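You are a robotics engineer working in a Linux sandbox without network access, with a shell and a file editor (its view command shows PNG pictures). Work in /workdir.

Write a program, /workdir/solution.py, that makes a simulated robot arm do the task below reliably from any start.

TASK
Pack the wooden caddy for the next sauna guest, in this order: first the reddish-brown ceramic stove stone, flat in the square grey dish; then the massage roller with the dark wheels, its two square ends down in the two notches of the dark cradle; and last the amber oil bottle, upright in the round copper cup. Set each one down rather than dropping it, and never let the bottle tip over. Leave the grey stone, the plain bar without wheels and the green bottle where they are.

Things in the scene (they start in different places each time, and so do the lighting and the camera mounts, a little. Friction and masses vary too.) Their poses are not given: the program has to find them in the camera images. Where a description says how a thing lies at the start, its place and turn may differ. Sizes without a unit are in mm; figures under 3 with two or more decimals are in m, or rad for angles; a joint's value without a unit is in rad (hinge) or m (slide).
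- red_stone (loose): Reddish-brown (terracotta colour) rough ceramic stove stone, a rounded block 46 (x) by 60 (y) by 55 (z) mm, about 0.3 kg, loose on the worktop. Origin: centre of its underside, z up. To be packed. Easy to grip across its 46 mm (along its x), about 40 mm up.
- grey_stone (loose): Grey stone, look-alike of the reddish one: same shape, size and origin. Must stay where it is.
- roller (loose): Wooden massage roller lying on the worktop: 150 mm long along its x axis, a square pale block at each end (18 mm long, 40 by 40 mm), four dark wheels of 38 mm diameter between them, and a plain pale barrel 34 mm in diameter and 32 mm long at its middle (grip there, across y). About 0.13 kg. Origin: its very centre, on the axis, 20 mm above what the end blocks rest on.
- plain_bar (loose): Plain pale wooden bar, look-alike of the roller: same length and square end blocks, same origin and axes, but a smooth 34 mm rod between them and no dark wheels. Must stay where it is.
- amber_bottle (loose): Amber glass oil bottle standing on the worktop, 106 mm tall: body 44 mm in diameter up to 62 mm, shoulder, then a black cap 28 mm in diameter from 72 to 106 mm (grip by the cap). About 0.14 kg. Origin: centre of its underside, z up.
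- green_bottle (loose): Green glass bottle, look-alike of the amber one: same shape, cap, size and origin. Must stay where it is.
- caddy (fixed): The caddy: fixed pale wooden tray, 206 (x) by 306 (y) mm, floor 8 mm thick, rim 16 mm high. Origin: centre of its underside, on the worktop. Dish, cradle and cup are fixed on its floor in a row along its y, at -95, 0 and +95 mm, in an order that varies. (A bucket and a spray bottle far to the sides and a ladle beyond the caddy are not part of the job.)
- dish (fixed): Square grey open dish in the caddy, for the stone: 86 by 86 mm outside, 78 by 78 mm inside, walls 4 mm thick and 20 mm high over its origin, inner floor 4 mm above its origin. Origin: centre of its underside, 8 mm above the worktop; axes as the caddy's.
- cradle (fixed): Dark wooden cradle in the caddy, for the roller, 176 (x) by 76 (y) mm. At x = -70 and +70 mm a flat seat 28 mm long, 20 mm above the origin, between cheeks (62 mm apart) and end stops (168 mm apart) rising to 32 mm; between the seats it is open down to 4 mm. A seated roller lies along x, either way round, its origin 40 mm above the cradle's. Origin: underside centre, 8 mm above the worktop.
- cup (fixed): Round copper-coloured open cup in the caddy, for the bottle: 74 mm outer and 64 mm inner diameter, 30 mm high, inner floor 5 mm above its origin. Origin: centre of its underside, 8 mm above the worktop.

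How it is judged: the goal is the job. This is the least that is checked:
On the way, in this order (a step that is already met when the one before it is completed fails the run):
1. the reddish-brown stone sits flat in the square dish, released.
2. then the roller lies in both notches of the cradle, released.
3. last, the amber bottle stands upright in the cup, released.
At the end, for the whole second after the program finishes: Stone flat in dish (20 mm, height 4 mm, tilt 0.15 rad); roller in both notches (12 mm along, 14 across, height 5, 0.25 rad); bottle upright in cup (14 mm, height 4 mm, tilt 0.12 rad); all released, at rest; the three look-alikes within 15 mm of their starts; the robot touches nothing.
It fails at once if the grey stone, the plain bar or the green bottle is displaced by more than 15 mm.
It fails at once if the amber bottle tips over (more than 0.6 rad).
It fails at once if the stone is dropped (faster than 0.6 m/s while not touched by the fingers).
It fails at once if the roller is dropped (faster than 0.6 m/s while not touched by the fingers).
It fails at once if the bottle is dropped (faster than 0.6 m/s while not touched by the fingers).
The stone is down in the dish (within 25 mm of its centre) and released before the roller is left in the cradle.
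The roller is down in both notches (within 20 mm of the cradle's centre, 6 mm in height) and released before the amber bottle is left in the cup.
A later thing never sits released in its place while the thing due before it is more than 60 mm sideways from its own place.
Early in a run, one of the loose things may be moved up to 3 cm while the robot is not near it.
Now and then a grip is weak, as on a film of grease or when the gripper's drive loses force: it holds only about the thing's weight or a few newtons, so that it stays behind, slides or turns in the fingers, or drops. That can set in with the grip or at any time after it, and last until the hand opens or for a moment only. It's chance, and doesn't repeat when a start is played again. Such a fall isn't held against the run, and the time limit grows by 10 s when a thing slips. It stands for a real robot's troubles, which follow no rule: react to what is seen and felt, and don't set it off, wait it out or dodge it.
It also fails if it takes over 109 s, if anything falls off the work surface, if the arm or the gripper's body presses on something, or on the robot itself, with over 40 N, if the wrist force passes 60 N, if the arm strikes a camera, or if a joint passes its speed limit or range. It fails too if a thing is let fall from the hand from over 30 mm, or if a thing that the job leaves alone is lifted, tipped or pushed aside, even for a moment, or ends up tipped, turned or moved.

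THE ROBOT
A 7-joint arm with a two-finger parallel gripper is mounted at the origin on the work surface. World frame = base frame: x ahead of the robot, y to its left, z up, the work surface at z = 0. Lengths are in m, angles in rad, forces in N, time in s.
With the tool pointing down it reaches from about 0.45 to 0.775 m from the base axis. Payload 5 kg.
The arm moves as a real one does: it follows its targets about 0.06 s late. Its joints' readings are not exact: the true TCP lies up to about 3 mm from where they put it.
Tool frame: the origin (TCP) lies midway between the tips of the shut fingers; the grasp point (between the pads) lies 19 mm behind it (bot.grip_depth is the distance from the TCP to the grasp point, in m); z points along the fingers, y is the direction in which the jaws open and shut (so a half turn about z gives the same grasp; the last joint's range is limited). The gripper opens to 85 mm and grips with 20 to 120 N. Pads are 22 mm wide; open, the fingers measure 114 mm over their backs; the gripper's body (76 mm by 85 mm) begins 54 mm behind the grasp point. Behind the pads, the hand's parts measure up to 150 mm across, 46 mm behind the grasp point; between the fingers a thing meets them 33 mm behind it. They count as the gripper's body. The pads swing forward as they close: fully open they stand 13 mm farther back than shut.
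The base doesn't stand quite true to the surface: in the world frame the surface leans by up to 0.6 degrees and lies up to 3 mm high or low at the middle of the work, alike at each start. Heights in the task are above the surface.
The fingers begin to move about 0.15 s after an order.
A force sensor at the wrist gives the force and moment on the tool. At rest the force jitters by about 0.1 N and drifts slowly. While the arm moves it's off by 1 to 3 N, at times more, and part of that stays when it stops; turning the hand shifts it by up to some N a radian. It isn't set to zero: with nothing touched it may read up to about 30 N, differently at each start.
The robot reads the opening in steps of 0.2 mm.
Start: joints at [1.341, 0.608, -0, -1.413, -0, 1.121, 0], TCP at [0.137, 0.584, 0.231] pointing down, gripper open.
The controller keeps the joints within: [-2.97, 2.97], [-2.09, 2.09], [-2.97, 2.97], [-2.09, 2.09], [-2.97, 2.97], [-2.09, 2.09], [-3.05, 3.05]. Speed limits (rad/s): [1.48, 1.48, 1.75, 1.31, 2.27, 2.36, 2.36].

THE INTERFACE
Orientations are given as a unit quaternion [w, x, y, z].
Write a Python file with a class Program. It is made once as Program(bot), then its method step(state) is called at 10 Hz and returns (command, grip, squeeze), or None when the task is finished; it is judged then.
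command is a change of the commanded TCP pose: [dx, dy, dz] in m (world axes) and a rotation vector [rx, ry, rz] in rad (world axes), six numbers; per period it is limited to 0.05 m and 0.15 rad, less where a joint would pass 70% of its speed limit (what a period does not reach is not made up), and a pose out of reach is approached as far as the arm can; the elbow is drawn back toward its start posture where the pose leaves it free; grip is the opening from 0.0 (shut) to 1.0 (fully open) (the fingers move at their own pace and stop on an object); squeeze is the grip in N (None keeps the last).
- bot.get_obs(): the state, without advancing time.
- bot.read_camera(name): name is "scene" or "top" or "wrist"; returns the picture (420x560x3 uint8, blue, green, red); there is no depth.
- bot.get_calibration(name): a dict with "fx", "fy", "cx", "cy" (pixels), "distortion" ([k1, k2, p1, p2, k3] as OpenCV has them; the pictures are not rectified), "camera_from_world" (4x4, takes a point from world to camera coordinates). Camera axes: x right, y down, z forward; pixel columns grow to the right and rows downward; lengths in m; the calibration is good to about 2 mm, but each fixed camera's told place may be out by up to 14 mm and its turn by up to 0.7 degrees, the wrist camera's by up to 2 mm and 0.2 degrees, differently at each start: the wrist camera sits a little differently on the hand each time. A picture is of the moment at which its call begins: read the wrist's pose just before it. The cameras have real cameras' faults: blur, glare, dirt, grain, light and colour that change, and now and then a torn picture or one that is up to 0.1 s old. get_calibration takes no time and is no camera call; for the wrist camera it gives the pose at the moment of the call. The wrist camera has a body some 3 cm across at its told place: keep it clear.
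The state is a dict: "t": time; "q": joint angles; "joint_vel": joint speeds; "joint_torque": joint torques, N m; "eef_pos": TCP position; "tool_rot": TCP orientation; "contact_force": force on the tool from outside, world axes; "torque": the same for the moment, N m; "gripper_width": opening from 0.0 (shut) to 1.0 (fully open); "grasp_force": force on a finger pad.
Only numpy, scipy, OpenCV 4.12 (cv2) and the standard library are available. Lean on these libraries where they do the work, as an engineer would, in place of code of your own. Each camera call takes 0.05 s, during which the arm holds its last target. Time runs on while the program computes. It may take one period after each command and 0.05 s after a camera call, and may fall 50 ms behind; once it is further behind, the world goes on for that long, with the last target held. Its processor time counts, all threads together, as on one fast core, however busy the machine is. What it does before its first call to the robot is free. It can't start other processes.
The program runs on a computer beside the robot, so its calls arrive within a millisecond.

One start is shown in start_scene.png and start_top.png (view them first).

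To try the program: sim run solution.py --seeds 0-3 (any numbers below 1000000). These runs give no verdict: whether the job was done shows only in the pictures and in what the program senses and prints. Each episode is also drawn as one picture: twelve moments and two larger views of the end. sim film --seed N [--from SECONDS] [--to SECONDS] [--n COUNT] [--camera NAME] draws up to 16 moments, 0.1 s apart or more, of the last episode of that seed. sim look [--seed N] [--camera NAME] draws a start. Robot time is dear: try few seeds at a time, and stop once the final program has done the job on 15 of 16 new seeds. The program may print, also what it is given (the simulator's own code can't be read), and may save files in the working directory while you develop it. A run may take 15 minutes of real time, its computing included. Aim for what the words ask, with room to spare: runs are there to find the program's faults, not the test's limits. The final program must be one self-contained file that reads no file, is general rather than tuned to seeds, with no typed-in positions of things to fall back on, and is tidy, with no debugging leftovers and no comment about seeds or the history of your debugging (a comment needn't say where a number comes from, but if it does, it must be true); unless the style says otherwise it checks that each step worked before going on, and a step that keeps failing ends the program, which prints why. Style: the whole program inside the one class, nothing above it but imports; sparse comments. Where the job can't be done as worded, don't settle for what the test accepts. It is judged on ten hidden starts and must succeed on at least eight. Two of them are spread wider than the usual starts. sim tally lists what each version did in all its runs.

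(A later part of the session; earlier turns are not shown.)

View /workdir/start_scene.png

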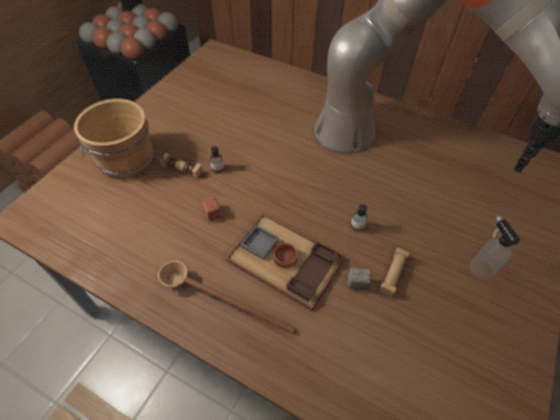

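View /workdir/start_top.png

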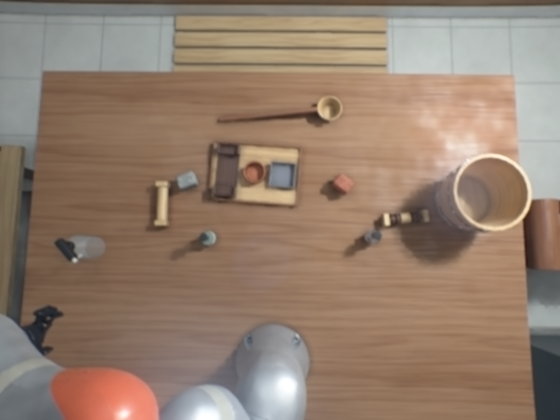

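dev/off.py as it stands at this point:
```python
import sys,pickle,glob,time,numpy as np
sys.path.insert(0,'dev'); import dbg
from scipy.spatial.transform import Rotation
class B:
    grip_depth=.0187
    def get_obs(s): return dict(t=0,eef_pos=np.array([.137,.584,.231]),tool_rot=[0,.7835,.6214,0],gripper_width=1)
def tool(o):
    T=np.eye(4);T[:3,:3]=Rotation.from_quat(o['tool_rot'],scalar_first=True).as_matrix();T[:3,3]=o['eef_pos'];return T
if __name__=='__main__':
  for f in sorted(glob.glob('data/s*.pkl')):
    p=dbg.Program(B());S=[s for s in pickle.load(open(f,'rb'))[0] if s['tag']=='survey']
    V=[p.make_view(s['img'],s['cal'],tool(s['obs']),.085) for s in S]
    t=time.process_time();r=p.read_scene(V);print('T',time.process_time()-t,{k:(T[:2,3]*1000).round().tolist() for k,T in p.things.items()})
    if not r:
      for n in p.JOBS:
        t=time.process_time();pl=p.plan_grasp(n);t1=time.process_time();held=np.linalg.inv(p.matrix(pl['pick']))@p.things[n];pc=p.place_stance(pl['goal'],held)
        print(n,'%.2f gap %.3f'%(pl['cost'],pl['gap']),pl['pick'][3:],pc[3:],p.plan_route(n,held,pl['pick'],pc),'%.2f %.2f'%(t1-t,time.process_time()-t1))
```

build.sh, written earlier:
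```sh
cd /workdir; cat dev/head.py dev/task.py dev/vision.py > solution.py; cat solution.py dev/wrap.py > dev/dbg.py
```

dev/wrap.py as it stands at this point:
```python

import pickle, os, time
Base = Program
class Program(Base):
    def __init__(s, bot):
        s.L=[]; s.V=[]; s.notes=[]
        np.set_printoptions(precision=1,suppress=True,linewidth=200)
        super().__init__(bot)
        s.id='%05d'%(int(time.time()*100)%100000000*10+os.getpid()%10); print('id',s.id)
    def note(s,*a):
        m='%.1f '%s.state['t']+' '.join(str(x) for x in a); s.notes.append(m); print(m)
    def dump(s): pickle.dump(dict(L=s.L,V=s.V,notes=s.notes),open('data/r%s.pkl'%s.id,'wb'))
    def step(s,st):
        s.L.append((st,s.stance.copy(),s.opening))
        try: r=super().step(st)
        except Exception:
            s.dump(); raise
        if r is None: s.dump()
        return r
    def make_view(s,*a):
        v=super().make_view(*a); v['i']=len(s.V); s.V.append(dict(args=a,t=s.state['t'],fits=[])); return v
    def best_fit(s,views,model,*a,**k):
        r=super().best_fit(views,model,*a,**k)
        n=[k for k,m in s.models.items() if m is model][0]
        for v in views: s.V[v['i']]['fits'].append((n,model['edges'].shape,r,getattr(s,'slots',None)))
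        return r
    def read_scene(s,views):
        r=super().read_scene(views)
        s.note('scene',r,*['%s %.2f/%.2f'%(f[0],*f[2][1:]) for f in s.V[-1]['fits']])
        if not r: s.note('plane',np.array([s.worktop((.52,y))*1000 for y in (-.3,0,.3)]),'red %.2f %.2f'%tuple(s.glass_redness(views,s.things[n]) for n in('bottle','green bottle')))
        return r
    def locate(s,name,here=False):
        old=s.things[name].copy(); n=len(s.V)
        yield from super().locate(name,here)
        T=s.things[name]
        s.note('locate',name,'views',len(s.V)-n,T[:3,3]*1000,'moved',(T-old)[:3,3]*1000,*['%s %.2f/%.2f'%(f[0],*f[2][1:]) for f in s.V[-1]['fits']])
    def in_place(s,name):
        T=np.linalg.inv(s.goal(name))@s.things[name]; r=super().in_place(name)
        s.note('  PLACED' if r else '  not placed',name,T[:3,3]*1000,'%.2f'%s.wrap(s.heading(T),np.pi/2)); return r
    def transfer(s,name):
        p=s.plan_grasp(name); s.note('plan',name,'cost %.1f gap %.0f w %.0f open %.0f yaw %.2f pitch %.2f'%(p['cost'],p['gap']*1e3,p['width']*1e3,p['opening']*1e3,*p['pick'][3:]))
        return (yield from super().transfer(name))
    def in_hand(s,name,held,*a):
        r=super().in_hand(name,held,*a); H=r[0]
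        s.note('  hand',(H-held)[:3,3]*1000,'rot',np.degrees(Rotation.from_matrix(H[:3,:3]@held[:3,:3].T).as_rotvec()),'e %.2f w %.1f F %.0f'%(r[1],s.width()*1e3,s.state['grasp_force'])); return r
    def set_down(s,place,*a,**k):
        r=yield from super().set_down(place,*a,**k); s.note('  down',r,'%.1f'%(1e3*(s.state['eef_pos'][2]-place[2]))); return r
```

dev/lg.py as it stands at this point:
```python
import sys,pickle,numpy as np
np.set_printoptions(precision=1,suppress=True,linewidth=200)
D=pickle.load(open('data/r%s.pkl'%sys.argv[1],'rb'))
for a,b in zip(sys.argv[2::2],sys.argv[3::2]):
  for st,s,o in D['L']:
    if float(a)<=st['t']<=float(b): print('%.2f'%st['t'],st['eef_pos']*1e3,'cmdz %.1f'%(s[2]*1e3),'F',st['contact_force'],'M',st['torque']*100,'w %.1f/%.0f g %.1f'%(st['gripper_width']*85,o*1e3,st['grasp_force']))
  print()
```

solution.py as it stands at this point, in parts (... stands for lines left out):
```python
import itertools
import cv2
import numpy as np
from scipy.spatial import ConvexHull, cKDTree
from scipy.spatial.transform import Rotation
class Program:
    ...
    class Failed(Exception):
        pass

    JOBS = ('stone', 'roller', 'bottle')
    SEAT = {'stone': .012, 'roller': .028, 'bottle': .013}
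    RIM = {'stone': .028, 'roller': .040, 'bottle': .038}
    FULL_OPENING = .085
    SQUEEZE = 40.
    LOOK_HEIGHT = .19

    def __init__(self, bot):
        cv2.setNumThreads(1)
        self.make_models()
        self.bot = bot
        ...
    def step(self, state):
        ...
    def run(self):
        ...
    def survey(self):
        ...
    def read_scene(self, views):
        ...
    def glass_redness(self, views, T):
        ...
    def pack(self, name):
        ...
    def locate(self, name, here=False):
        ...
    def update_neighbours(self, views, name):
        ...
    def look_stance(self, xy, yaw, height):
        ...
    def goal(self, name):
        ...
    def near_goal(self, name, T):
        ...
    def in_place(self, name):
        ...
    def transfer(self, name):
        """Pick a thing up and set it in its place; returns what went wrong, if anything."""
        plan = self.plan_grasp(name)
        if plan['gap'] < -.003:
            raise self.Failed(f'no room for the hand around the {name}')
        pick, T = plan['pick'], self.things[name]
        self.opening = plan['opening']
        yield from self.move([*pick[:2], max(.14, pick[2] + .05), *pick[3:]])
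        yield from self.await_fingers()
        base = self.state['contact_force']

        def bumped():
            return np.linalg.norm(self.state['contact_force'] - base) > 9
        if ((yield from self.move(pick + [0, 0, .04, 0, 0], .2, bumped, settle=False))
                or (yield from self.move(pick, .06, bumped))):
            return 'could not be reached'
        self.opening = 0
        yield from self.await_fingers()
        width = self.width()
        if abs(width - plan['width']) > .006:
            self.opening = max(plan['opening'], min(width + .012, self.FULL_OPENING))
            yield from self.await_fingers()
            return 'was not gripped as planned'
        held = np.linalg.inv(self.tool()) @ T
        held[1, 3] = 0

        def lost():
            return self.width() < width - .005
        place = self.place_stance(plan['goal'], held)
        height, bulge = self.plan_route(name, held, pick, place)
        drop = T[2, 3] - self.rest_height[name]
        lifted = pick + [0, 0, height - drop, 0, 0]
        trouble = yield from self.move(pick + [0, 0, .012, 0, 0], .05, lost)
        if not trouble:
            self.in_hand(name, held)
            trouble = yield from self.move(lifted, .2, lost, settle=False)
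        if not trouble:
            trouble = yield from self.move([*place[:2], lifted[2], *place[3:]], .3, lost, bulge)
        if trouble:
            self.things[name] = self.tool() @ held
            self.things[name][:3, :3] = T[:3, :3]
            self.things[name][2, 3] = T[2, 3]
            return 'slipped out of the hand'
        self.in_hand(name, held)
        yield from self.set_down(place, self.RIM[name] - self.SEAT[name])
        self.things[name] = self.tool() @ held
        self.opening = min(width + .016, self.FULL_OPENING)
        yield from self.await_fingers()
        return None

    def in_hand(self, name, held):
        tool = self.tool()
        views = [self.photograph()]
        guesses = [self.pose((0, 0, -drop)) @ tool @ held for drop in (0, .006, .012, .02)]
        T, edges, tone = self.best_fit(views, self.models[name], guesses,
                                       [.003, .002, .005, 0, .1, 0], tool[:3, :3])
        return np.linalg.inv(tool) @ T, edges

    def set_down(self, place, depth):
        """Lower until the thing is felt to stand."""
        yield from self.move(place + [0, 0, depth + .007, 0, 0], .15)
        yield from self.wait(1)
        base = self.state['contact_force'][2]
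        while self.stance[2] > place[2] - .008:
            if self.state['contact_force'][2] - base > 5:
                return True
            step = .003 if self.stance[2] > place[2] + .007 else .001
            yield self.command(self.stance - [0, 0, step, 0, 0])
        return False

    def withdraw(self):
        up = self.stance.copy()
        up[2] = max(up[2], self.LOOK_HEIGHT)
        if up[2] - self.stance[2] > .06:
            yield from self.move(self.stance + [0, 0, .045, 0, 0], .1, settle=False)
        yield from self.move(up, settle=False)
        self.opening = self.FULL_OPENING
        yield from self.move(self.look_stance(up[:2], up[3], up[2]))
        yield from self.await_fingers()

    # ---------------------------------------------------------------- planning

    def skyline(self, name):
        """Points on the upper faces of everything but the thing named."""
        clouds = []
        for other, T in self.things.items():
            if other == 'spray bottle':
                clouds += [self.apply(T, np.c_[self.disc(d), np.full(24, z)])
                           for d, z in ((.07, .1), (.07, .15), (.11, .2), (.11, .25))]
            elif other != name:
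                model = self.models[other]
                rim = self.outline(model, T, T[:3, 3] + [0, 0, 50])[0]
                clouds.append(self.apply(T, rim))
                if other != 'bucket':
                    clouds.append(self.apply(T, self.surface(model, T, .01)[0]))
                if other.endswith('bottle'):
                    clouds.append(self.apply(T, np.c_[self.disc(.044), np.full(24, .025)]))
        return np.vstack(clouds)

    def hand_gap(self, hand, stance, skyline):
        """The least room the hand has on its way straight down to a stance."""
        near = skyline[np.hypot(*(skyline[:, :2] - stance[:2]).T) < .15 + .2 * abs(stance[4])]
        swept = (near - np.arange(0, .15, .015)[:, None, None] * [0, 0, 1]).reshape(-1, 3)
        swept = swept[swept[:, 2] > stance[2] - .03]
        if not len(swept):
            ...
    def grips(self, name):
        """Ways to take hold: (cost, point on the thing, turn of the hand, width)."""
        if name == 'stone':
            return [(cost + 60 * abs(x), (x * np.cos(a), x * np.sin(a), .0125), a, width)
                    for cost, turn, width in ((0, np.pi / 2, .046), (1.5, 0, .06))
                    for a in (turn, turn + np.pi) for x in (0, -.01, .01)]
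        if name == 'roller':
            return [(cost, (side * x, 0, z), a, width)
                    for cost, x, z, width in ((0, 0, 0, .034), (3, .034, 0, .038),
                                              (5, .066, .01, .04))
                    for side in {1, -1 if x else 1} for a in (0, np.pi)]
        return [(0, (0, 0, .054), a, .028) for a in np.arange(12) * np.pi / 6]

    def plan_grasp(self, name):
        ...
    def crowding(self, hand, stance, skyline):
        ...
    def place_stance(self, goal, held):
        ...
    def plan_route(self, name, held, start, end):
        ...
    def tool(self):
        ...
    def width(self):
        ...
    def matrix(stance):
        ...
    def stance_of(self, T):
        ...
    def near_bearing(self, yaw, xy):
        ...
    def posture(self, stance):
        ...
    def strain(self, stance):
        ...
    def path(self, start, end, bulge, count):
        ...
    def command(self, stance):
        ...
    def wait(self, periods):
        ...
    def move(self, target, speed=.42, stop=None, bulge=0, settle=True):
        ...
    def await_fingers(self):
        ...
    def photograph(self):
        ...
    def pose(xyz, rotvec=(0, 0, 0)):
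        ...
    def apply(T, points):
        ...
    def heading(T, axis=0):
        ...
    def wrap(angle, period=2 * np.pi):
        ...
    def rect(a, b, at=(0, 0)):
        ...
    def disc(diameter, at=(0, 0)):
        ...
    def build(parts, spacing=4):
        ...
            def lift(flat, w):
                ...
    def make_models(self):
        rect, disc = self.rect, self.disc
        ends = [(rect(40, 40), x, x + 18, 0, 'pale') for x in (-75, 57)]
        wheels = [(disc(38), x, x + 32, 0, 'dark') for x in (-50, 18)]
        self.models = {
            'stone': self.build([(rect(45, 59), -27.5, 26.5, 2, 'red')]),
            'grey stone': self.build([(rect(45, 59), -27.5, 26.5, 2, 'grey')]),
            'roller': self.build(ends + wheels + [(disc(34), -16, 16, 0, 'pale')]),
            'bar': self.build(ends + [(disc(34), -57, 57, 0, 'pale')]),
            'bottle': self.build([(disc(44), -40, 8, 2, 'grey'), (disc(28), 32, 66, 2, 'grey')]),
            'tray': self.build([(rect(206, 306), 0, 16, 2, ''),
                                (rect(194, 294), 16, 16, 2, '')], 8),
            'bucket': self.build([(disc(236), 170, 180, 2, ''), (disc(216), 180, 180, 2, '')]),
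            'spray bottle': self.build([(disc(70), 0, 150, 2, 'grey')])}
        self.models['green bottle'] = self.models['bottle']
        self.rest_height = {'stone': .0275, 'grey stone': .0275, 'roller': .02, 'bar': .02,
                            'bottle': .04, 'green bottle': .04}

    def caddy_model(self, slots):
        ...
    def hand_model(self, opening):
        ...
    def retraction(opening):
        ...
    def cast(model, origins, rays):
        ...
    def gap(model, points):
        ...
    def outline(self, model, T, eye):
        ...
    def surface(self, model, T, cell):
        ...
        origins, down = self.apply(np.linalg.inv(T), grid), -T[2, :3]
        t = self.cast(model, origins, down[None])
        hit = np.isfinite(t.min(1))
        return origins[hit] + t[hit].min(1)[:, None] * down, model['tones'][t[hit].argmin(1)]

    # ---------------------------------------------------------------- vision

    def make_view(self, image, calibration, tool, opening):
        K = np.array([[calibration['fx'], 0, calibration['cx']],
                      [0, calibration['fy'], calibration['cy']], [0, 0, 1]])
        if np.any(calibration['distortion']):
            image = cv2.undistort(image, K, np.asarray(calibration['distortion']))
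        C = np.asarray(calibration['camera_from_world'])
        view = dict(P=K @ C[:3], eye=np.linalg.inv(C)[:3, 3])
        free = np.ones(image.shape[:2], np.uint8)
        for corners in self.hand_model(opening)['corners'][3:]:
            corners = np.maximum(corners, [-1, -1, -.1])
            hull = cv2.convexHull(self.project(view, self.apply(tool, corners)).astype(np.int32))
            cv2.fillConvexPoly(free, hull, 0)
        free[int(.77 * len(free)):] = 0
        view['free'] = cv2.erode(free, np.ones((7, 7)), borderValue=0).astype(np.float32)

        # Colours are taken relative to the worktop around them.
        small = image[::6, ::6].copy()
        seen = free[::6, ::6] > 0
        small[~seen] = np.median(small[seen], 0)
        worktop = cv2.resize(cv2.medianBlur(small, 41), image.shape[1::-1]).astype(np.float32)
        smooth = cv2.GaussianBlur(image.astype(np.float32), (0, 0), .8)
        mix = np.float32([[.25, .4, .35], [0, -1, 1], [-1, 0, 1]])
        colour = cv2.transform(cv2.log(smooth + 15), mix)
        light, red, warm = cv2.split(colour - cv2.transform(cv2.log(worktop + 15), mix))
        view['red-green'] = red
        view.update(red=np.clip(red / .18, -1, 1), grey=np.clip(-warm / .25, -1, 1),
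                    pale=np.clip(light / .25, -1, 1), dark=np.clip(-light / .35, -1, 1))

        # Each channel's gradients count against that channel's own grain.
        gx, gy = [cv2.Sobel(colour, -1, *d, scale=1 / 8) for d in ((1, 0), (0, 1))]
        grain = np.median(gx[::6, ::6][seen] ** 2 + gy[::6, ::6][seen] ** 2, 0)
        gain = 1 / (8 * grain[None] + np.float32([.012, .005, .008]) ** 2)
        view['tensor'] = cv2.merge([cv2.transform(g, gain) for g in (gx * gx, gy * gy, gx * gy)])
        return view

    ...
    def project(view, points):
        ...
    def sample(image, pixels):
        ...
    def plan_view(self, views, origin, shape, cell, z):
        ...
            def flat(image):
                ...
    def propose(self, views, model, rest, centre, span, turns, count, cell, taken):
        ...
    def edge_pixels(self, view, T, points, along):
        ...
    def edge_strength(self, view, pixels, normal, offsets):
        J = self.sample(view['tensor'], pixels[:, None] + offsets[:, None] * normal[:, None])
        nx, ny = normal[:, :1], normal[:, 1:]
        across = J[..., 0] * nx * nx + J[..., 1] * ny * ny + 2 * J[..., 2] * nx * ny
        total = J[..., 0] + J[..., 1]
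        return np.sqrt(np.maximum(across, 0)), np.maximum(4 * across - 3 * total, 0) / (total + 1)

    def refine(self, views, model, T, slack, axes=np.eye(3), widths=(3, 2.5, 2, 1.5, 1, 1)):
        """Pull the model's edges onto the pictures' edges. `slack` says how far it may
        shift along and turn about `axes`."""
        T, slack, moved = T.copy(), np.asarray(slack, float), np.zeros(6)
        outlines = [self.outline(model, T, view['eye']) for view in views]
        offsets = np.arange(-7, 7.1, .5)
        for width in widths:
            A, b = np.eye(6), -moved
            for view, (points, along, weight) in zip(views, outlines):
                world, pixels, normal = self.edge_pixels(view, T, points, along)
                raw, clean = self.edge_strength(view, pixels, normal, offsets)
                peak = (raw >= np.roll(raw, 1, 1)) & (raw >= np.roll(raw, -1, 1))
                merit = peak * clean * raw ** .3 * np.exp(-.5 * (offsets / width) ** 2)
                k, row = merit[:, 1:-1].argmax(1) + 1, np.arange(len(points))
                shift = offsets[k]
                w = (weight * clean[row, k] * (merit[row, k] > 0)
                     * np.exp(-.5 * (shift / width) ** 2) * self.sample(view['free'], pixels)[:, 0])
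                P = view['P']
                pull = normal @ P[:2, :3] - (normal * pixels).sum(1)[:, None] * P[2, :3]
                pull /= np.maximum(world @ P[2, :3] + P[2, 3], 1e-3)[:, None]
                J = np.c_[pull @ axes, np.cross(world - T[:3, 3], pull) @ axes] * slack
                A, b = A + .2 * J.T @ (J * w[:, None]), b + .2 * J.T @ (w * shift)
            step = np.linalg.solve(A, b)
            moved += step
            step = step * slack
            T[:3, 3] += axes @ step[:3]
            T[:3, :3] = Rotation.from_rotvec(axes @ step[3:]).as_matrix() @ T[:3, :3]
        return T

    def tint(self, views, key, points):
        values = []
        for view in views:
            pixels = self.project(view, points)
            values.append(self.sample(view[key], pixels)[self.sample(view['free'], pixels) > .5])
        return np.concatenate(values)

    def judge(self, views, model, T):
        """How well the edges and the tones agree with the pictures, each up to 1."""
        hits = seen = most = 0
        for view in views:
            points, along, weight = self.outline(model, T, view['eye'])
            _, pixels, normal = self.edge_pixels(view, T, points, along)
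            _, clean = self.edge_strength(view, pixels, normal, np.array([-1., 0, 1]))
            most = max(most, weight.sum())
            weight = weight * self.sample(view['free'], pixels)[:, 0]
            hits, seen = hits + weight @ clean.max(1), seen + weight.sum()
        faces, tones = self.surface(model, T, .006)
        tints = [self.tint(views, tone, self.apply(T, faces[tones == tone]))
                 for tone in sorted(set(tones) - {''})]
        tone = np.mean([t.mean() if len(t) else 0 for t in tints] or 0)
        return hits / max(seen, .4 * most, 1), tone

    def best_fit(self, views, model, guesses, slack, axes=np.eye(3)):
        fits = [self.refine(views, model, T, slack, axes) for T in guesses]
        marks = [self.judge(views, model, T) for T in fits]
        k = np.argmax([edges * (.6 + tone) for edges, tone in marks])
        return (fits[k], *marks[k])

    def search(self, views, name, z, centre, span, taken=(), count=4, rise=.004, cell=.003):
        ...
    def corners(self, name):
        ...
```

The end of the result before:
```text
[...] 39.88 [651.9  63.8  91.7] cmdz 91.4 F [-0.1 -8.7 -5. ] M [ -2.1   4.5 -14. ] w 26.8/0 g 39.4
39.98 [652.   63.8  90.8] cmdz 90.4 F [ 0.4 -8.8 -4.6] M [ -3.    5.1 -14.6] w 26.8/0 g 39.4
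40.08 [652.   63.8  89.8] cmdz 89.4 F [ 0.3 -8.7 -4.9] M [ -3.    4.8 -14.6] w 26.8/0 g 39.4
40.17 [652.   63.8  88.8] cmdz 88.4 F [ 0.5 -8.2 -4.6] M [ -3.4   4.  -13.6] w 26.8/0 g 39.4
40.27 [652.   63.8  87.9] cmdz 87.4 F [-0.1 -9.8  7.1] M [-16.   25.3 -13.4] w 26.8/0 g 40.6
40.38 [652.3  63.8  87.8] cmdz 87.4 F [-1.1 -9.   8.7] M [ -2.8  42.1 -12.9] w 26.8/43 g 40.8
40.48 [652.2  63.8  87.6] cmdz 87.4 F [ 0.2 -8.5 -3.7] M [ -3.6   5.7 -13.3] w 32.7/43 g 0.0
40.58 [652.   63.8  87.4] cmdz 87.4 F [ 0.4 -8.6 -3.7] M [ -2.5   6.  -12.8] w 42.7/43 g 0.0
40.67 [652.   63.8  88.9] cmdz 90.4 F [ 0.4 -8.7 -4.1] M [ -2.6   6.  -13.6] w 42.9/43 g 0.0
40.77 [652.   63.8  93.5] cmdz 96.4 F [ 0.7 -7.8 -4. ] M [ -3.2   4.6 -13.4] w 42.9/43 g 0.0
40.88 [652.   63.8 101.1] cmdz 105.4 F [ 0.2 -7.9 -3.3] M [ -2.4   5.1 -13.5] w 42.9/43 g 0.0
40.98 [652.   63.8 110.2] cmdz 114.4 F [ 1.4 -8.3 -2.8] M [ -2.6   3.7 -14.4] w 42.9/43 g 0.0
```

```bash
cd /workdir; python3 -c "
import pickle,cv2,numpy as np
D=pickle.load(open('data/r219544466.pkl','rb'))
T=[cv2.resize(np.clip(D['V'][i]['args'][0][110:340,215:345]*1.6,0,255).astype(np.uint8),None,fx=4,fy=4,interpolation=cv2.INTER_CUBIC) for i in (5,9,13)]
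import sys;sys.path.insert(0,'dev');import off,dbg
p=dbg.Base(off.B());d=D['V'][8];v=p.make_view(*d['args']);R=d['fits'][0][2][0]
H=v['P']@R@np.array([[0,.0002,-.092],[.0002,0,-.03],[0,0,.018],[0,0,1]])
o=cv2.warpPerspective(d['args'][0],H,(300,920),flags=cv2.INTER_CUBIC|cv2.WARP_INVERSE_MAP)
for x in range(-70,80,10): cv2.line(o,(0,460+5*x),(40,460+5*x),(0,255,0));cv2.putText(o,str(x),(250,465+5*x),0,.5,(0,255,0))
cv2.imwrite('z.png',np.hstack(T+[o]))"
```

View /workdir/z.png

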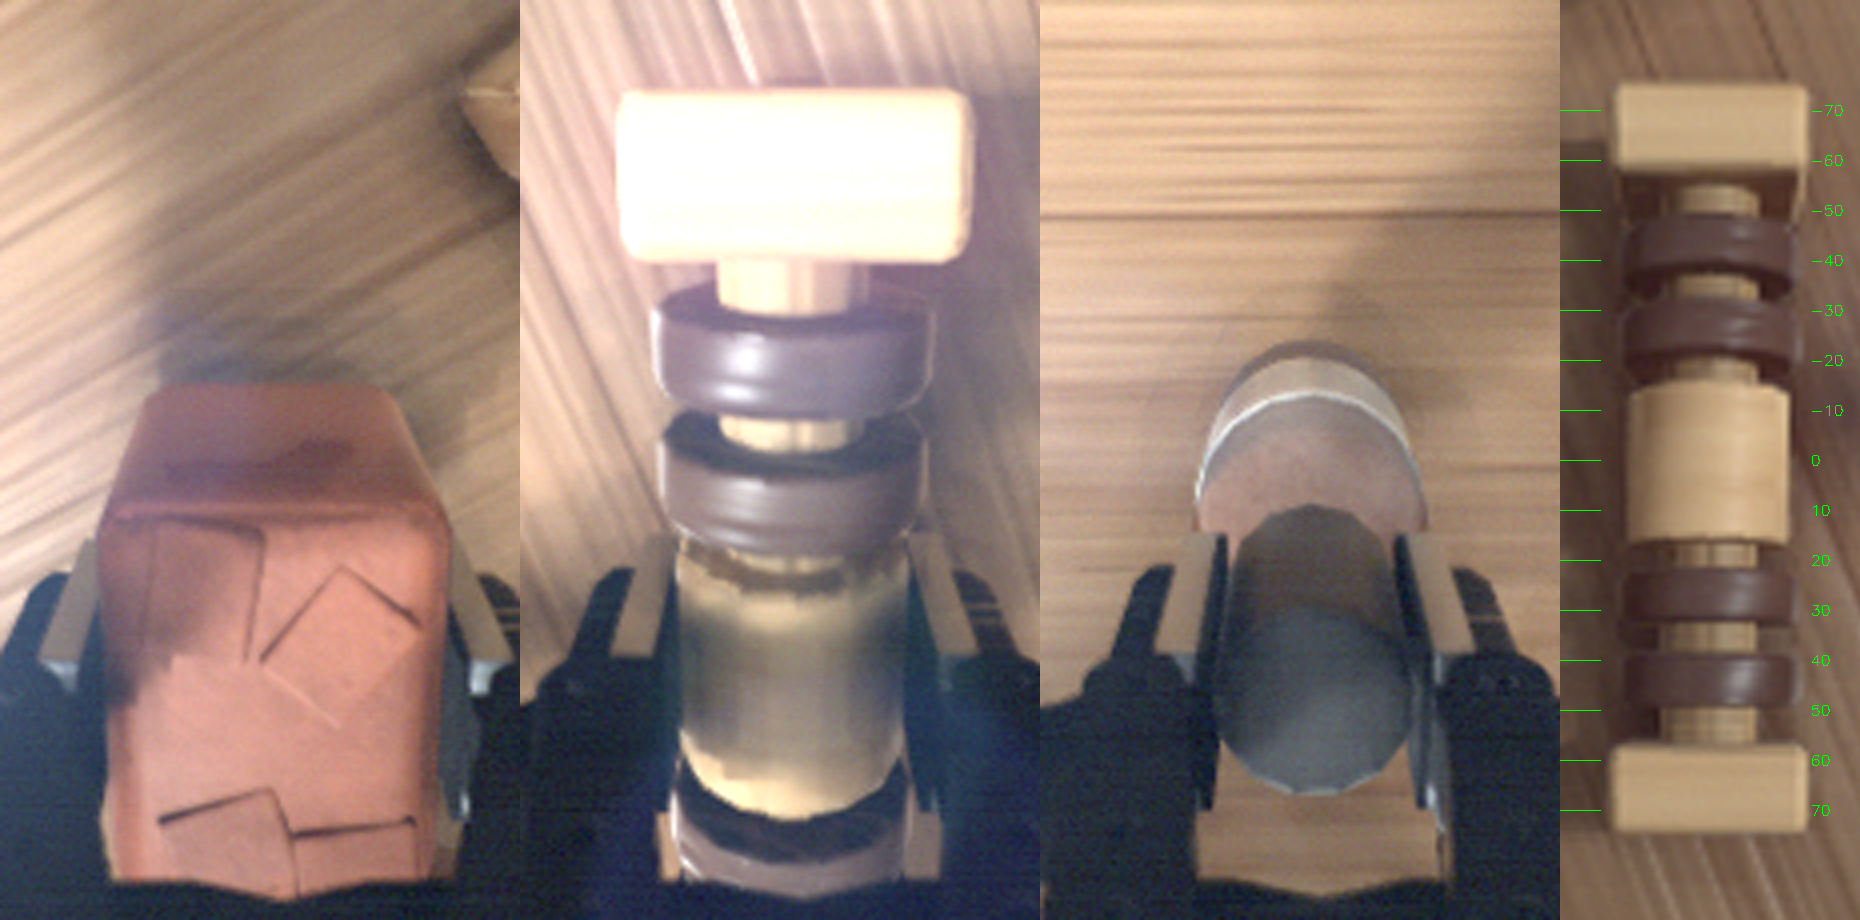

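```bash
cd /workdir; cat > dev/ed.py <<'E'
class F:
    def __init__(s,p): s.p=p; s.t=open(p).read()
    def rep(s,a,b):
        assert s.t.count(a)==1,(s.t.count(a),a)
        s.t=s.t.replace(a,b); s.save()
    def between(s,a,b,new):
        i=s.t.index(a); j=s.t.index(b,i); s.t=s.t[:i]+new+s.t[j:]; s.save()
    def save(s): open(s.p,'w').write(s.t)
v,t,h,w=[F('/workdir/dev/%s.py'%n) for n in('vision','task','head','wrap')]
E
cat > /tmp/e.py <<'E'
exec(open('/workdir/dev/ed.py').read())
v.rep("wheels = [(disc(38), x, x + 32, 0, 'dark') for x in (-50, 18)]","wheels = [(disc(38), x, x + 10, 0, 'dark') for x in (-49, -32, 22, 39)]")
v.rep("[(rect(45, 59), -27.5, 26.5, 2, 'red')]","[(rect(45, 58), -26.5, 26.5, 2, 'red')]")
v.rep("[(rect(45, 59), -27.5, 26.5, 2, 'grey')]","[(rect(45, 58), -26.5, 26.5, 2, 'grey')]")
v.rep("""        free[int(.77 * len(free)):] = 0
""","""        between = np.c_[self.rect(.1, min(opening, .06) + .008), np.full(4, -.03)]
        cv2.fillConvexPoly(free, self.project(view, self.apply(tool, between)).astype(np.int32), 1)
        free[int(.77 * len(free)):] = 0
""")
v.rep("def refine(self, views, model, T, slack, axes=np.eye(3), widths=(3, 2.5, 2, 1.5, 1, 1)):","def refine(self, views, model, T, slack, frame=None):")
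v.rep("shift along and turn about `axes`.","shift along and turn about the axes of `frame`.")
v.rep("""        for width in widths:
""","""        frame = self.pose(T[:3, 3]) if frame is None else frame
        axes, pivot = frame[:3, :3], frame[:3, 3]
        for width in (3, 2.5, 2, 1.5, 1, 1):
""")
v.rep("np.cross(world - T[:3, 3], pull)","np.cross(world - pivot, pull)")
v.rep("""            T[:3, 3] += axes @ step[:3]
            T[:3, :3] = Rotation.from_rotvec(axes @ step[3:]).as_matrix() @ T[:3, :3]
""","""            T = self.pose(pivot + axes @ step[:3], axes @ step[3:]) @ self.pose(-pivot) @ T
""")
v.rep("T, slack, moved = T.copy(), np.asarray(slack, float), np.zeros(6)","slack, moved = np.asarray(slack, float), np.zeros(6)")
v.between("    def judge(","        hits = seen","    def edge_score(self, views, model, T):\n")
v.rep("""        faces, tones = self.surface(model, T, .006)
""","""        return hits / max(seen, .4 * most, 1)

    def judge(self, views, model, T):
        \"\"\"How well the edges and the tones agree with the pictures, each up to 1.\"\"\"
        faces, tones = self.surface(model, T, .006)
""")
v.rep("return hits / max(seen, .4 * most, 1), tone","return self.edge_score(views, model, T), tone")
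v.rep("guesses, slack, axes=np.eye(3)):","guesses, slack, frame=None):")
v.rep("T, slack, axes) for","T, slack, frame) for")
h.rep("SQUEEZE = 40.","SQUEEZE = 30.")
t.rep("(3, .034, 0, .038)","(3, .0355, 0, .038)")
t.between("        held = np.linalg.inv(self.tool()) @ T\n","    def withdraw(","""        held = np.linalg.inv(self.tool()) @ T
        held[1, 3] = 0
        grip = dict(name=name, width=width, held=held, seen=held)
        grip['seen'] = self.see_held(grip, fresh=True)
        trouble = yield from self.carry(grip, plan)
        self.things[name] = self.tool() @ grip['held']
        self.opening = min(width + .016, self.FULL_OPENING)
        yield from self.await_fingers()
        return trouble

    def carry(self, grip, plan):
        name, pick = grip['name'], plan['pick']

        def lost():
            return self.width() < grip['width'] - .007
        place = self.place_stance(plan['goal'], grip['held'])
        height, bulge = self.plan_route(name, grip['held'], pick, place)
        if (yield from self.move(pick + [0, 0, .01, 0, 0], .05, lost)):
            return 'stayed behind'
        slide, turn = self.check_held(grip)
        if slide > .003 or turn > .08:
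            yield from self.set_down(pick, 0, slide + .07 * turn, lost)
            return 'slid in the fingers'
        lifted = pick + [0, 0, height - self.underside(grip, pick), 0, 0]
        if ((yield from self.move(lifted, .2, lost, settle=False))
                or (yield from self.move([*place[:2], lifted[2], *place[3:]], .3, lost, bulge))):
            return 'fell from the hand'
        slide, turn = self.check_held(grip)
        if slide > .003 or turn > .06:
            place = self.place_stance(plan['goal'], grip['held'])
            yield from self.move([*place[:2], max(lifted[2], place[2] + .035), *place[3:]], .1)
        yield from self.set_down(place, self.RIM[name] - self.SEAT[name], .5 * slide, lost)
        return 'fell from the hand' if lost() else None

    def underside(self, grip, stance):
        corners = np.vstack(self.models[grip['name']]['corners'])
        return self.apply(self.matrix(stance) @ grip['held'], corners)[:, 2].min()

    def see_held(self, grip, fresh=False):
        \"\"\"The held thing's pose in the tool frame, or None if it doesn't show there.\"\"\"
        tool, views, model = self.tool(), [self.photograph()], self.models[grip['name']]
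        frame = self.pose(tool[:3, 3] - self.bot.grip_depth * tool[:3, 2], (0, 0, self.stance[3]))
        guesses, slack = [tool @ grip['seen']], [.002, .002, .001, 0, .02, 0]
        if not fresh:
            local = np.linalg.inv(frame) @ guesses[0]
            moved = [frame @ self.pose((0, 0, -slide), (0, turn, 0)) @ local
                     for slide in np.arange(0, .026, .0035) for turn in np.arange(-4, 5) * .1]
            guesses += sorted(moved, key=lambda T: -self.edge_score(views, model, T))[:3]
            slack = [.0005, .0005, .003, 0, .05, 0]
        fits = [self.refine(views, model, T, slack, frame) for T in guesses]
        scores = [self.edge_score(views, model, T) for T in fits]
        scores[0] += .03
        grip['score'] = max(scores)
        return np.linalg.inv(tool) @ fits[np.argmax(scores)]

    def check_held(self, grip):
        \"\"\"How far the thing has slid and turned in the fingers since it was last seen.\"\"\"
        seen = self.see_held(grip)
        change = seen @ np.linalg.inv(grip['seen'])
        pads = np.array([0, 0, -self.bot.grip_depth])
        slide = np.linalg.norm(self.apply(change, pads) - pads)
        turn = Rotation.from_matrix(change[:3, :3]).magnitude()
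        if slide > .003 or turn > .06:
            grip.update(seen=seen, held=change @ grip['held'])
        return slide, turn

    def set_down(self, place, depth, doubt, lost):
        \"\"\"Lower until the thing is felt to stand. The arm is stiff, so the last steps are tiny.\"\"\"
        clear = place + [0, 0, depth + doubt + .007, 0, 0]
        if clear[2] < self.stance[2] and (yield from self.move(clear, .15, lost)):
            return False
        yield from self.wait(1)
        base = self.state['contact_force'][2]
        while self.stance[2] > place[2] - .006 and not lost():
            if self.state['contact_force'][2] - base > 3:
                yield self.command([*self.stance[:2], self.state['eef_pos'][2], *self.stance[3:]])
                return True
            left = self.stance[2] - place[2] - doubt
            yield self.command(self.stance - [0, 0, np.clip((left - .003) / 2, .0004, .0025), 0, 0])
        return False

""")
w.between("    def dump(s)","    def make_view(","""    def put(s,k,x):
        with open('data/r%s.pkl'%s.id,'ab') as f: pickle.dump((k,x),f)
    def step(s,st):
        s.put('L',(st,s.stance.copy(),s.opening))
        return super().step(st)
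""")
w.rep("fits=[])); return v","fits=[])); s.put('V',s.V[-1]) if hasattr(s.bot,'read_camera') else 0; return v")
w.rep("        for v in views: s.V[v['i']]['fits'].append((n,model['edges'].shape,r,getattr(s,'slots',None)))\n","        s.fit(views,n,r)\n")
w.between("    def in_hand(","    def set_down(","""    def fit(s,views,n,r):
        for v in views:
            f=(n,0,r,getattr(s,'slots',None)); s.V[v['i']]['fits'].append(f)
            if hasattr(s.bot,'read_camera'): s.put('F',(v['i'],f))
    def see_held(s,grip,*a,**k):
        H=super().see_held(grip,*a,**k); s.fit([dict(i=len(s.V)-1)],grip['name'],(s.tool()@H,grip['score'],0)); return H
    def check_held(s,grip):
        r=super().check_held(grip)
        s.note('  hand slide %.1f turn %.2f e %.2f w %.1f F %.0f'%(r[0]*1e3,r[1],grip['score'],s.width()*1e3,s.state['grasp_force'])); return r
""")
E
python3 /tmp/e.py; cat > dev/ld.py <<'E'
import pickle
def load(i):
    D=dict(L=[],V=[]);f=open('/workdir/data/r%s.pkl'%i,'rb')
    while True:
        try:k,x=pickle.load(f)
        except EOFError:return D
        if k=='F':D['V'][x[0]]['fits'].append(x[1])
        else:D[k].append(x)
E
sed -i "s|pickle.load(open('data/r%s.pkl'%sys.argv\[1\],'rb'))|__import__('ld').load(sys.argv[1])|" dev/lg.py dev/ov.py; rm data/r*.pkl; sh dev/build.sh; sim run dev/dbg.py --seeds 2,13,31,32,37,15 2>&1 | tee run.log
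```

```text
seed 2: ran (55.97 s, 1.37 s of it while the program computed)
  peaks (forces smoothed over 0.04 s; joint_speed as a share of its limit): {'wrist_N': 24.39, 'joint_speed': 0.57}
  printed:
    id 219724121
    5.8 scene None tray 0.87/0.00 caddy 0.85/0.38 bottle 0.78/0.98 bottle 0.77/0.99 stone 0.73/0.84 roller 0.64/0.77 grey stone 0.72/0.95 bar 0.67/0.77 bucket 0.83/0.00 spray bottle 0.35/0.35
    5.8 plane [-1.7 -0.8  0.1] red -0.13 -0.23
    8.3 locate stone views 1 [ 346.  -331.7   24.6] moved [-0.7  1.1  0.7] stone 0.75/0.34
    8.3 plan stone cost 0.9 gap 1000 w 46 open 70 yaw 1.79 pitch 0.00
    14.4   hand slide 3.2 turn 0.05 e 0.75 w 45.7 F 31
    17.3   down True 0.2
    17.6 s: the stone slid in the fingers
    19.7 locate stone views 1 [ 347.4 -334.2   24.6] moved [ 1.  -2.4  3.2] stone 0.79/0.50
    19.7   not placed stone [ 80.5 318.6 -13.6] 0.29
    19.7 plan stone cost 0.9 gap 1000 w 46 open 70 yaw 1.78 pitch 0.00
    23.4   hand slide 2.2 turn 0.02 e 0.81 w 45.7 F 31
    25.7   hand slide 2.2 turn 0.01 e 0.92 w 45.7 F 31
    28.8   down True -0.1
    30.7 locate stone views 1 [452.8 -21.4  38.2] moved [1.3 1.2 0.1] stone 0.83/0.40 caddy 0.89/0.37
    30.7   PLACED stone [-0.1 -0.7 -0. ] 0.01
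    32.3 locate roller views 1 [ 566.7 -334.2   18.4] moved [-0.5  0.3 -0.2] roller 0.60/0.41 grey stone 0.68/0.97
    32.3 plan roller cost 0.8 gap 54 w 34 open 58 yaw 1.08 pitch 0.00
    36.1   hand slide 0.1 turn 0.01 e 0.70 w 32.9 F 30
    38.4   hand slide 0.4 turn 0.01 e 0.73 w 32.9 F 30
    41.2   down True 0.4
    43.2 locate roller views 1 [ 445.2 -117.2   46.4] moved [-0.1 -0.4 -0.4] roller 0.66/0.73 caddy 0.85/0.28 stone 0.77/0.43
    43.2   PLACED roller [-1.8  1.   0. ] -0.01
    44.7 locate bottle views 1 [438.4 250.7  39.5] moved [-0.7  0.6 -0.4] bottle 0.90/0.99 bottle 0.84/1.00 bar 0.73/0.87
    44.7 plan bottle cost 0.1 gap 89 w 28 open 52 yaw 0.52 pitch 0.00
    48.0   hand slide 0.1 turn 0.00 e 0.76 w 27.0 F 30
    49.8   hand slide 0.2 turn 0.01 e 0.73 w 27.0 F 30
    52.7   down True 0.2
    54.5 locate bottle views 1 [457.8  72.9  52. ] moved [ 0.1 -0.5 -0.2] bottle 0.78/1.00 caddy 0.81/-0.04 stone 0.78/0.71 roller 0.66/0.79
    54.5   PLACED bottle [ 0.9 -0.2 -0. ] 0.08
    Stone, roller and amber bottle are packed.
seed 13: ran (53.04 s, 1.44 s of it while the program computed)
  peaks (forces smoothed over 0.04 s; joint_speed as a share of its limit): {'wrist_N': 15.47, 'joint_speed': 0.53}
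  printed:
    id 219723842
    5.8 scene None tray 0.84/0.00 caddy 0.83/0.80 bottle 0.81/0.95 bottle 0.58/0.70 stone 0.76/0.71 roller 0.57/0.79 grey stone 0.76/0.98 bar 0.65/0.61 bucket 0.56/0.00 spray bottle 0.27/0.56
    5.8 plane [-0.8 -0.9 -0.9] red -0.07 -0.32
    9.8 locate stone views 1 [530.2 361.9  26.6] moved [-2.6  0.9 -1. ] stone 0.72/0.59 bottle 0.11/0.36 bottle 0.82/0.85 roller 0.61/0.84
    9.8 plan stone cost 0.8 gap 22 w 46 open 70 yaw -1.60 pitch 0.00
    13.5   hand slide 1.0 turn 0.00 e 0.85 w 45.5 F 31
    15.7   hand slide 0.8 turn 0.01 e 0.89 w 45.5 F 31
    18.6   down True -0.4
    20.5 locate stone views 1 [566.1 102.5  38.8] moved [-0.6 -0.1  0.4] stone 0.77/0.65 caddy 0.88/0.71 bottle 0.75/0.87
    20.5   PLACED stone [-1.4 -0.2  0. ] 0.00
    21.9 locate roller views 1 [431.5 345.3  18.7] moved [-1.7  0.1  0.8] roller 0.58/0.85 bottle 0.82/0.85
    21.9 plan roller cost 1.2 gap 39 w 34 open 58 yaw -1.75 pitch 0.00
    25.6   hand slide 1.4 turn 0.01 e 0.69 w 32.9 F 30
    28.7   hand slide 1.3 turn 0.01 e 0.71 w 32.9 F 30
    31.8   down True -0.7
    33.8 locate roller views 1 [561.5   5.9  47.3] moved [ 1.6 -1.5  0.7] roller 0.60/0.76 caddy 0.84/0.58 stone 0.78/0.45
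    33.8   PLACED roller [-0.6  1.6 -0. ] 0.01
    35.1 locate bottle views 1 [507.6 236.   39. ] moved [ 1.5  0.9 -0.6] bottle 0.87/0.96 stone 0.82/0.94
    35.1 plan bottle cost 0.1 gap 63 w 28 open 52 yaw 0.00 pitch 0.00
    38.3   hand slide 0.2 turn 0.01 e 0.74 w 27.0 F 31
    39.4 s: the bottle fell from the hand
    40.5 locate bottle views 1 [508.  234.7  39. ] moved [  0.6  -1.3 -47.7] bottle 0.87/0.96 stone 0.81/0.95
    40.5   not placed bottle [  63.2 -319.5  -13.3] 0.05
    40.5 plan bottle cost 0.1 gap 62 w 28 open 52 yaw 0.00 pitch 0.00
    43.7   hand slide 0.2 turn 0.00 e 0.74 w 27.0 F 32
    46.2   hand slide 0.3 turn 0.00 e 0.76 w 27.0 F 32
    49.8   down True -0.8
    51.6 locate bottle views 1 [557.5 -87.7  52.3] moved [ 0.7 -0.4  0.8] bottle 0.86/0.97 caddy 0.78/0.27 bottle 0.89/0.97 stone 0.79/0.44 roller 0.58/0.70
    51.6   PLACED bottle [-1.2  1.2  0. ] 0.04
    Stone, roller and amber bottle are packed.
seed 31: ran (34.58 s, 1.43 s of it while the program computed)
  peaks (forces smoothed over 0.04 s; joint_speed as a share of its limit): {'wrist_N': 9.34, 'joint_speed': 0.7}
  printed:
    id 219723844
    5.8 scene None tray 0.80/0.00 caddy 0.81/0.91 bottle 0.78/0.97 bottle 0.54/0.85 stone 0.77/0.93 roller 0.51/0.67 grey stone 0.76/0.96 bar 0.62/0.82 bucket 0.34/0.00 spray bottle 0.73/0.76
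    5.8 plane [-1.6 -1.4 -1.2] red -0.06 -0.28
    9.7 locate stone views 1 [349.2 318.8  25.9] moved [-3.8  1.   0.8] stone 0.74/0.87
    9.7 plan stone cost 0.4 gap 1000 w 46 open 70 yaw -0.29 pitch 0.00
    13.4   hand slide 1.8 turn 0.02 e 0.80 w 45.5 F 31
    16.6   hand slide 1.4 turn 0.01 e 0.83 w 45.5 F 31
    19.5   down True -0.1
    21.6 locate stone views 1 [ 670.  -126.5   38.3] moved [ 1.3 -1.7  0.1] stone 0.78/0.90 caddy 0.85/0.67 grey stone 0.75/0.98
    21.6   PLACED stone [ 4.4 -3.2  0. ] -0.01
    23.5 locate roller views 1 [628.6 335.9  19. ] moved [-2.7 -2.1 -0.8] roller 0.49/0.68 bottle 0.05/0.62 bottle 0.72/0.90
    23.5 plan roller cost 4.9 gap 17 w 38 open 62 yaw -0.60 pitch -0.25
    27.8   hand slide 0.2 turn 0.01 e 0.69 w 36.7 F 30
    30.5   hand slide 1.9 turn 0.25 e 0.71 w 36.6 F 34
    Stopped at 33.3 s: the arm cannot reach its target
seed 32: ran (51.58 s, 1.82 s of it while the program computed)
  peaks (forces smoothed over 0.04 s; joint_speed as a share of its limit): {'wrist_N': 18.01, 'joint_speed': 0.57}
  printed:
    id 219724006
    5.8 scene None tray 0.88/0.00 caddy 0.85/0.86 bottle 0.84/0.94 bottle 0.70/0.82 stone 0.72/0.96 roller 0.60/0.71 grey stone 0.72/0.98 bar 0.61/0.45 bucket 0.87/0.00 spray bottle 0.57/0.40
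    5.8 plane [-2.1 -1.3 -0.5] red -0.05 -0.28
    9.8 locate stone views 1 [ 481.8 -328.2   25.1] moved [-1.3  0.4  1.1] stone 0.82/0.95 bottle 0.81/0.92 bar 0.78/0.74
    9.8 plan stone cost 4.4 gap 21 w 60 open 84 yaw 1.70 pitch -0.25
    14.2   hand slide 0.5 turn 0.03 e 0.88 w 59.4 F 33
    16.6   hand slide 0.4 turn 0.03 e 0.86 w 59.4 F 33
    20.0   down True 0.1
    22.5 locate stone views 1 [465.4 -70.1  37.7] moved [ 0.6  0.9 -0.1] stone 0.85/0.92 caddy 0.86/0.64
    22.5   PLACED stone [-2.2 -1.3  0. ] -0.01
    26.0 locate roller views 1 [600.9 295.2  19.9] moved [-0.4 -2.5 -0.7] roller 0.54/0.69 bottle 0.86/0.98
    26.0 plan roller cost 1.1 gap 31 w 34 open 58 yaw -1.67 pitch 0.00
    29.8   hand slide 0.5 turn 0.01 e 0.62 w 32.9 F 30
    33.0   hand slide 0.6 turn 0.01 e 0.66 w 32.9 F 30
    35.7   down True 0.6
    37.7 locate roller views 1 [ 461.4 -165.8   46. ] moved [ 1.2  0.5 -0.6] roller 0.59/0.73 caddy 0.84/0.29 stone 0.82/0.79
    37.7   PLACED roller [-0.2  0.7 -0. ] -0.00
    39.1 locate bottle views 1 [ 512.8 -375.4   37.7] moved [-0.9  0.8 -0.8] bottle 0.84/0.90 bar 0.67/0.76
    39.1 plan bottle cost 0.2 gap 57 w 28 open 52 yaw 0.00 pitch 0.00
    42.3   hand slide 0.2 turn 0.00 e 0.61 w 27.0 F 30
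    45.4   hand slide 0.1 turn 0.01 e 0.62 w 27.0 F 30
    48.3   down True 0.3
    50.1 locate bottle views 1 [468.1  24.7  51.5] moved [ 0.3 -0.1 -0.3] bottle 0.86/0.83 caddy 0.79/0.20 stone 0.78/0.91 roller 0.57/0.70
    50.1   PLACED bottle [-0.9 -0.3  0. ] 0.03
    Stone, roller and amber bottle are packed.
seed 37: ran (62.99 s, 1.29 s of it while the program computed)
  peaks (forces smoothed over 0.04 s; joint_speed as a share of its limit): {'wrist_N': 8.95, 'joint_speed': 0.51}
  printed:
    id 219784035
    5.8 scene None tray 0.83/0.00 caddy 0.86/0.92 bottle 0.82/0.94 bottle 0.76/0.88 stone 0.77/0.88 roller 0.60/0.78 grey stone 0.71/0.99 bar 0.68/0.59 bucket 0.76/0.00 spray bottle 0.24/0.92
    5.8 plane [-3.1 -2.4 -1.7] red -0.07 -0.31
    9.7 locate stone views 1 [ 619.4 -263.9   24.2] moved [-2.4  0.6  0.3] stone 0.70/0.79
    9.7 plan stone cost 0.9 gap 94 w 46 open 70 yaw 1.87 pitch 0.00
    13.5   hand slide 10.3 turn 0.00 e 0.82 w 45.7 F 8
    17.7   down False -5.8
    18.0 s: the stone slid in the fingers
    20.1 locate stone views 1 [ 619.5 -264.6   24.2] moved [ 0.2 -0.7 16.2] stone 0.67/0.75
    20.1   not placed stone [ -54.2 -299.3  -12.5] 0.26
    20.1 plan stone cost 0.9 gap 95 w 46 open 70 yaw 1.87 pitch 0.00
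    23.9   hand slide 0.9 turn 0.01 e 0.84 w 45.5 F 31
    26.2   hand slide 1.0 turn 0.01 e 0.88 w 45.5 F 31
    29.0   down True 0.5
    30.9 locate stone views 1 [661.8  37.1  36.7] moved [ 0.1  0.5 -0.5] stone 0.77/0.49 caddy 0.87/0.65
    30.9   PLACED stone [ 2.   0.5 -0. ] 0.01
    33.8 locate roller views 1 [ 457.7 -433.5   16.8] moved [-2.2  0.1  1.3] roller 0.63/0.83 bottle 0.13/0.00 bottle 0.14/0.30
    33.8 plan roller cost 2.8 gap 22 w 34 open 58 yaw -1.22 pitch 0.25
    38.0   hand slide 0.1 turn 0.00 e 0.64 w 32.9 F 30
    42.1   hand slide 0.5 turn 0.03 e 0.63 w 32.9 F 30
    45.2   down True 2.0
    47.7 locate roller views 1 [655.9 132.2  45.5] moved [-0.3  0.7 -2. ] roller 0.63/0.80 caddy 0.84/0.51 stone 0.77/0.71 grey stone 0.57/0.99
    47.7   PLACED roller [-0.7  1.1  0. ] -0.00
    50.0 locate bottle views 1 [ 292.7 -337.5   37.5] moved [-1.8  2.2 -1.3] bottle 0.82/0.91
    50.0 plan bottle cost 1.7 gap 1000 w 28 open 52 yaw 0.00 pitch -0.25
    53.7   hand slide 0.3 turn 0.01 e 0.71 w 27.0 F 30
    56.6   hand slide 0.4 turn 0.01 e 0.70 w 27.0 F 30
    59.0   down True 2.9
    61.5 locate bottle views 1 [664.9 -58.5  50. ] moved [ 0.2  0.2 -2.9] bottle 0.85/0.92 caddy 0.79/0.38 stone 0.77/0.30 roller 0.61/0.71
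    61.5   PLACED bottle [ 0.8 -0.5 -0. ] -0.04
    Stone, roller and amber bottle are packed.
seed 15: ran (60.47 s, 1.47 s of it while the program computed)
  peaks (forces smoothed over 0.04 s; joint_speed as a share of its limit): {'wrist_N': 15.97, 'joint_speed': 0.51}
  printed:
    id 219806660
    5.8 scene None tray 0.85/0.00 caddy 0.84/0.98 bottle 0.84/0.93 bottle 0.78/0.96 stone 0.62/0.76 roller 0.54/0.82 grey stone 0.76/0.99 bar 0.69/0.39 bucket 0.44/0.00 spray bottle 0.27/0.92
    5.8 plane [-1.2 -0.2  0.9] red -0.14 -0.29
    9.4 locate stone views 1 [521.  196.8  28. ] moved [-2.  -3.1  0.4] stone 0.77/0.68 grey stone 0.78/0.98
    9.4 plan stone cost 0.7 gap 24 w 46 open 70 yaw 1.29 pitch 0.00
    13.1   hand slide 1.8 turn 0.02 e 0.81 w 45.5 F 31
    14.9   hand slide 1.6 turn 0.01 e 0.84 w 45.5 F 31
    17.8   down True 0.3
    19.7 locate stone views 1 [498.8  -4.   39.3] moved [-1.5 -0.9 -0.3] stone 0.79/0.65 caddy 0.88/0.59
    19.7   PLACED stone [ 0.  -0.1  0. ] 0.01
    21.3 locate roller views 1 [ 395.4 -349.8   18.5] moved [-2.3  0.6  0.1] roller 0.59/0.77 bottle 0.82/0.99
    21.3 plan roller cost 2.9 gap 10 w 34 open 58 yaw 0.19 pitch 0.00
    25.1   hand slide 9.1 turn 0.03 e 0.68 w 33.6 F 5
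    29.4   down False -6.0
    29.7 s: the roller slid in the fingers
    31.8 locate roller views 1 [ 395.7 -348.4   18.5] moved [ 0.3  1.6 15.3] roller 0.57/0.78 bottle 0.82/0.99
    31.8   not placed roller [ 73.2 446.9 -29.7] 0.27
    31.8 plan roller cost 3.1 gap 16 w 34 open 58 yaw -2.96 pitch -0.25
    38.1   hand slide 0.4 turn 0.03 e 0.72 w 32.9 F 30
    41.9   hand slide 0.8 turn 0.02 e 0.72 w 32.9 F 30
    45.2   down True 0.0
    47.7 locate roller views 1 [509.7  92.2  48.1] moved [ 2.7  1.7 -0. ] roller 0.62/0.81 caddy 0.83/0.57 stone 0.77/0.75
    47.7   PLACED roller [-1.5 -1.1 -0. ] -0.00
    49.3 locate bottle views 1 [ 420.5 -254.4   38.8] moved [-0.7  0.9 -0.8] bottle 0.83/0.99 bottle 0.92/1.00
    49.3 plan bottle cost 0.2 gap 90 w 28 open 52 yaw 0.00 pitch 0.00
    52.5   hand slide 0.0 turn 0.00 e 0.70 w 27.0 F 32
    54.3   hand slide 0.1 turn 0.00 e 0.69 w 27.0 F 32
    57.2   down True 0.2
    59.0 locate bottle views 1 [492.8 -97.1  52.5] moved [ 0.7  1.1 -0.2] bottle 0.82/0.99 caddy 0.78/0.22 bottle 0.84/0.81 stone 0.78/0.95 roller 0.67/0.87
    59.0   PLACED bottle [-1.1  1.  -0. ] 0.09
    Stone, roller and amber bottle are packed.
seed 2 drawn, picture: /workdir/pics/film_15_2.png
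seed 13 drawn, picture: /workdir/pics/film_15_13.png
seed 15 drawn, picture: /workdir/pics/film_15_15.png
seed 31 drawn, picture: /workdir/pics/film_15_31.png
seed 32 drawn, picture: /workdir/pics/film_15_32.png
seed 37 drawn, picture: /workdir/pics/film_15_37.png
6 run
```

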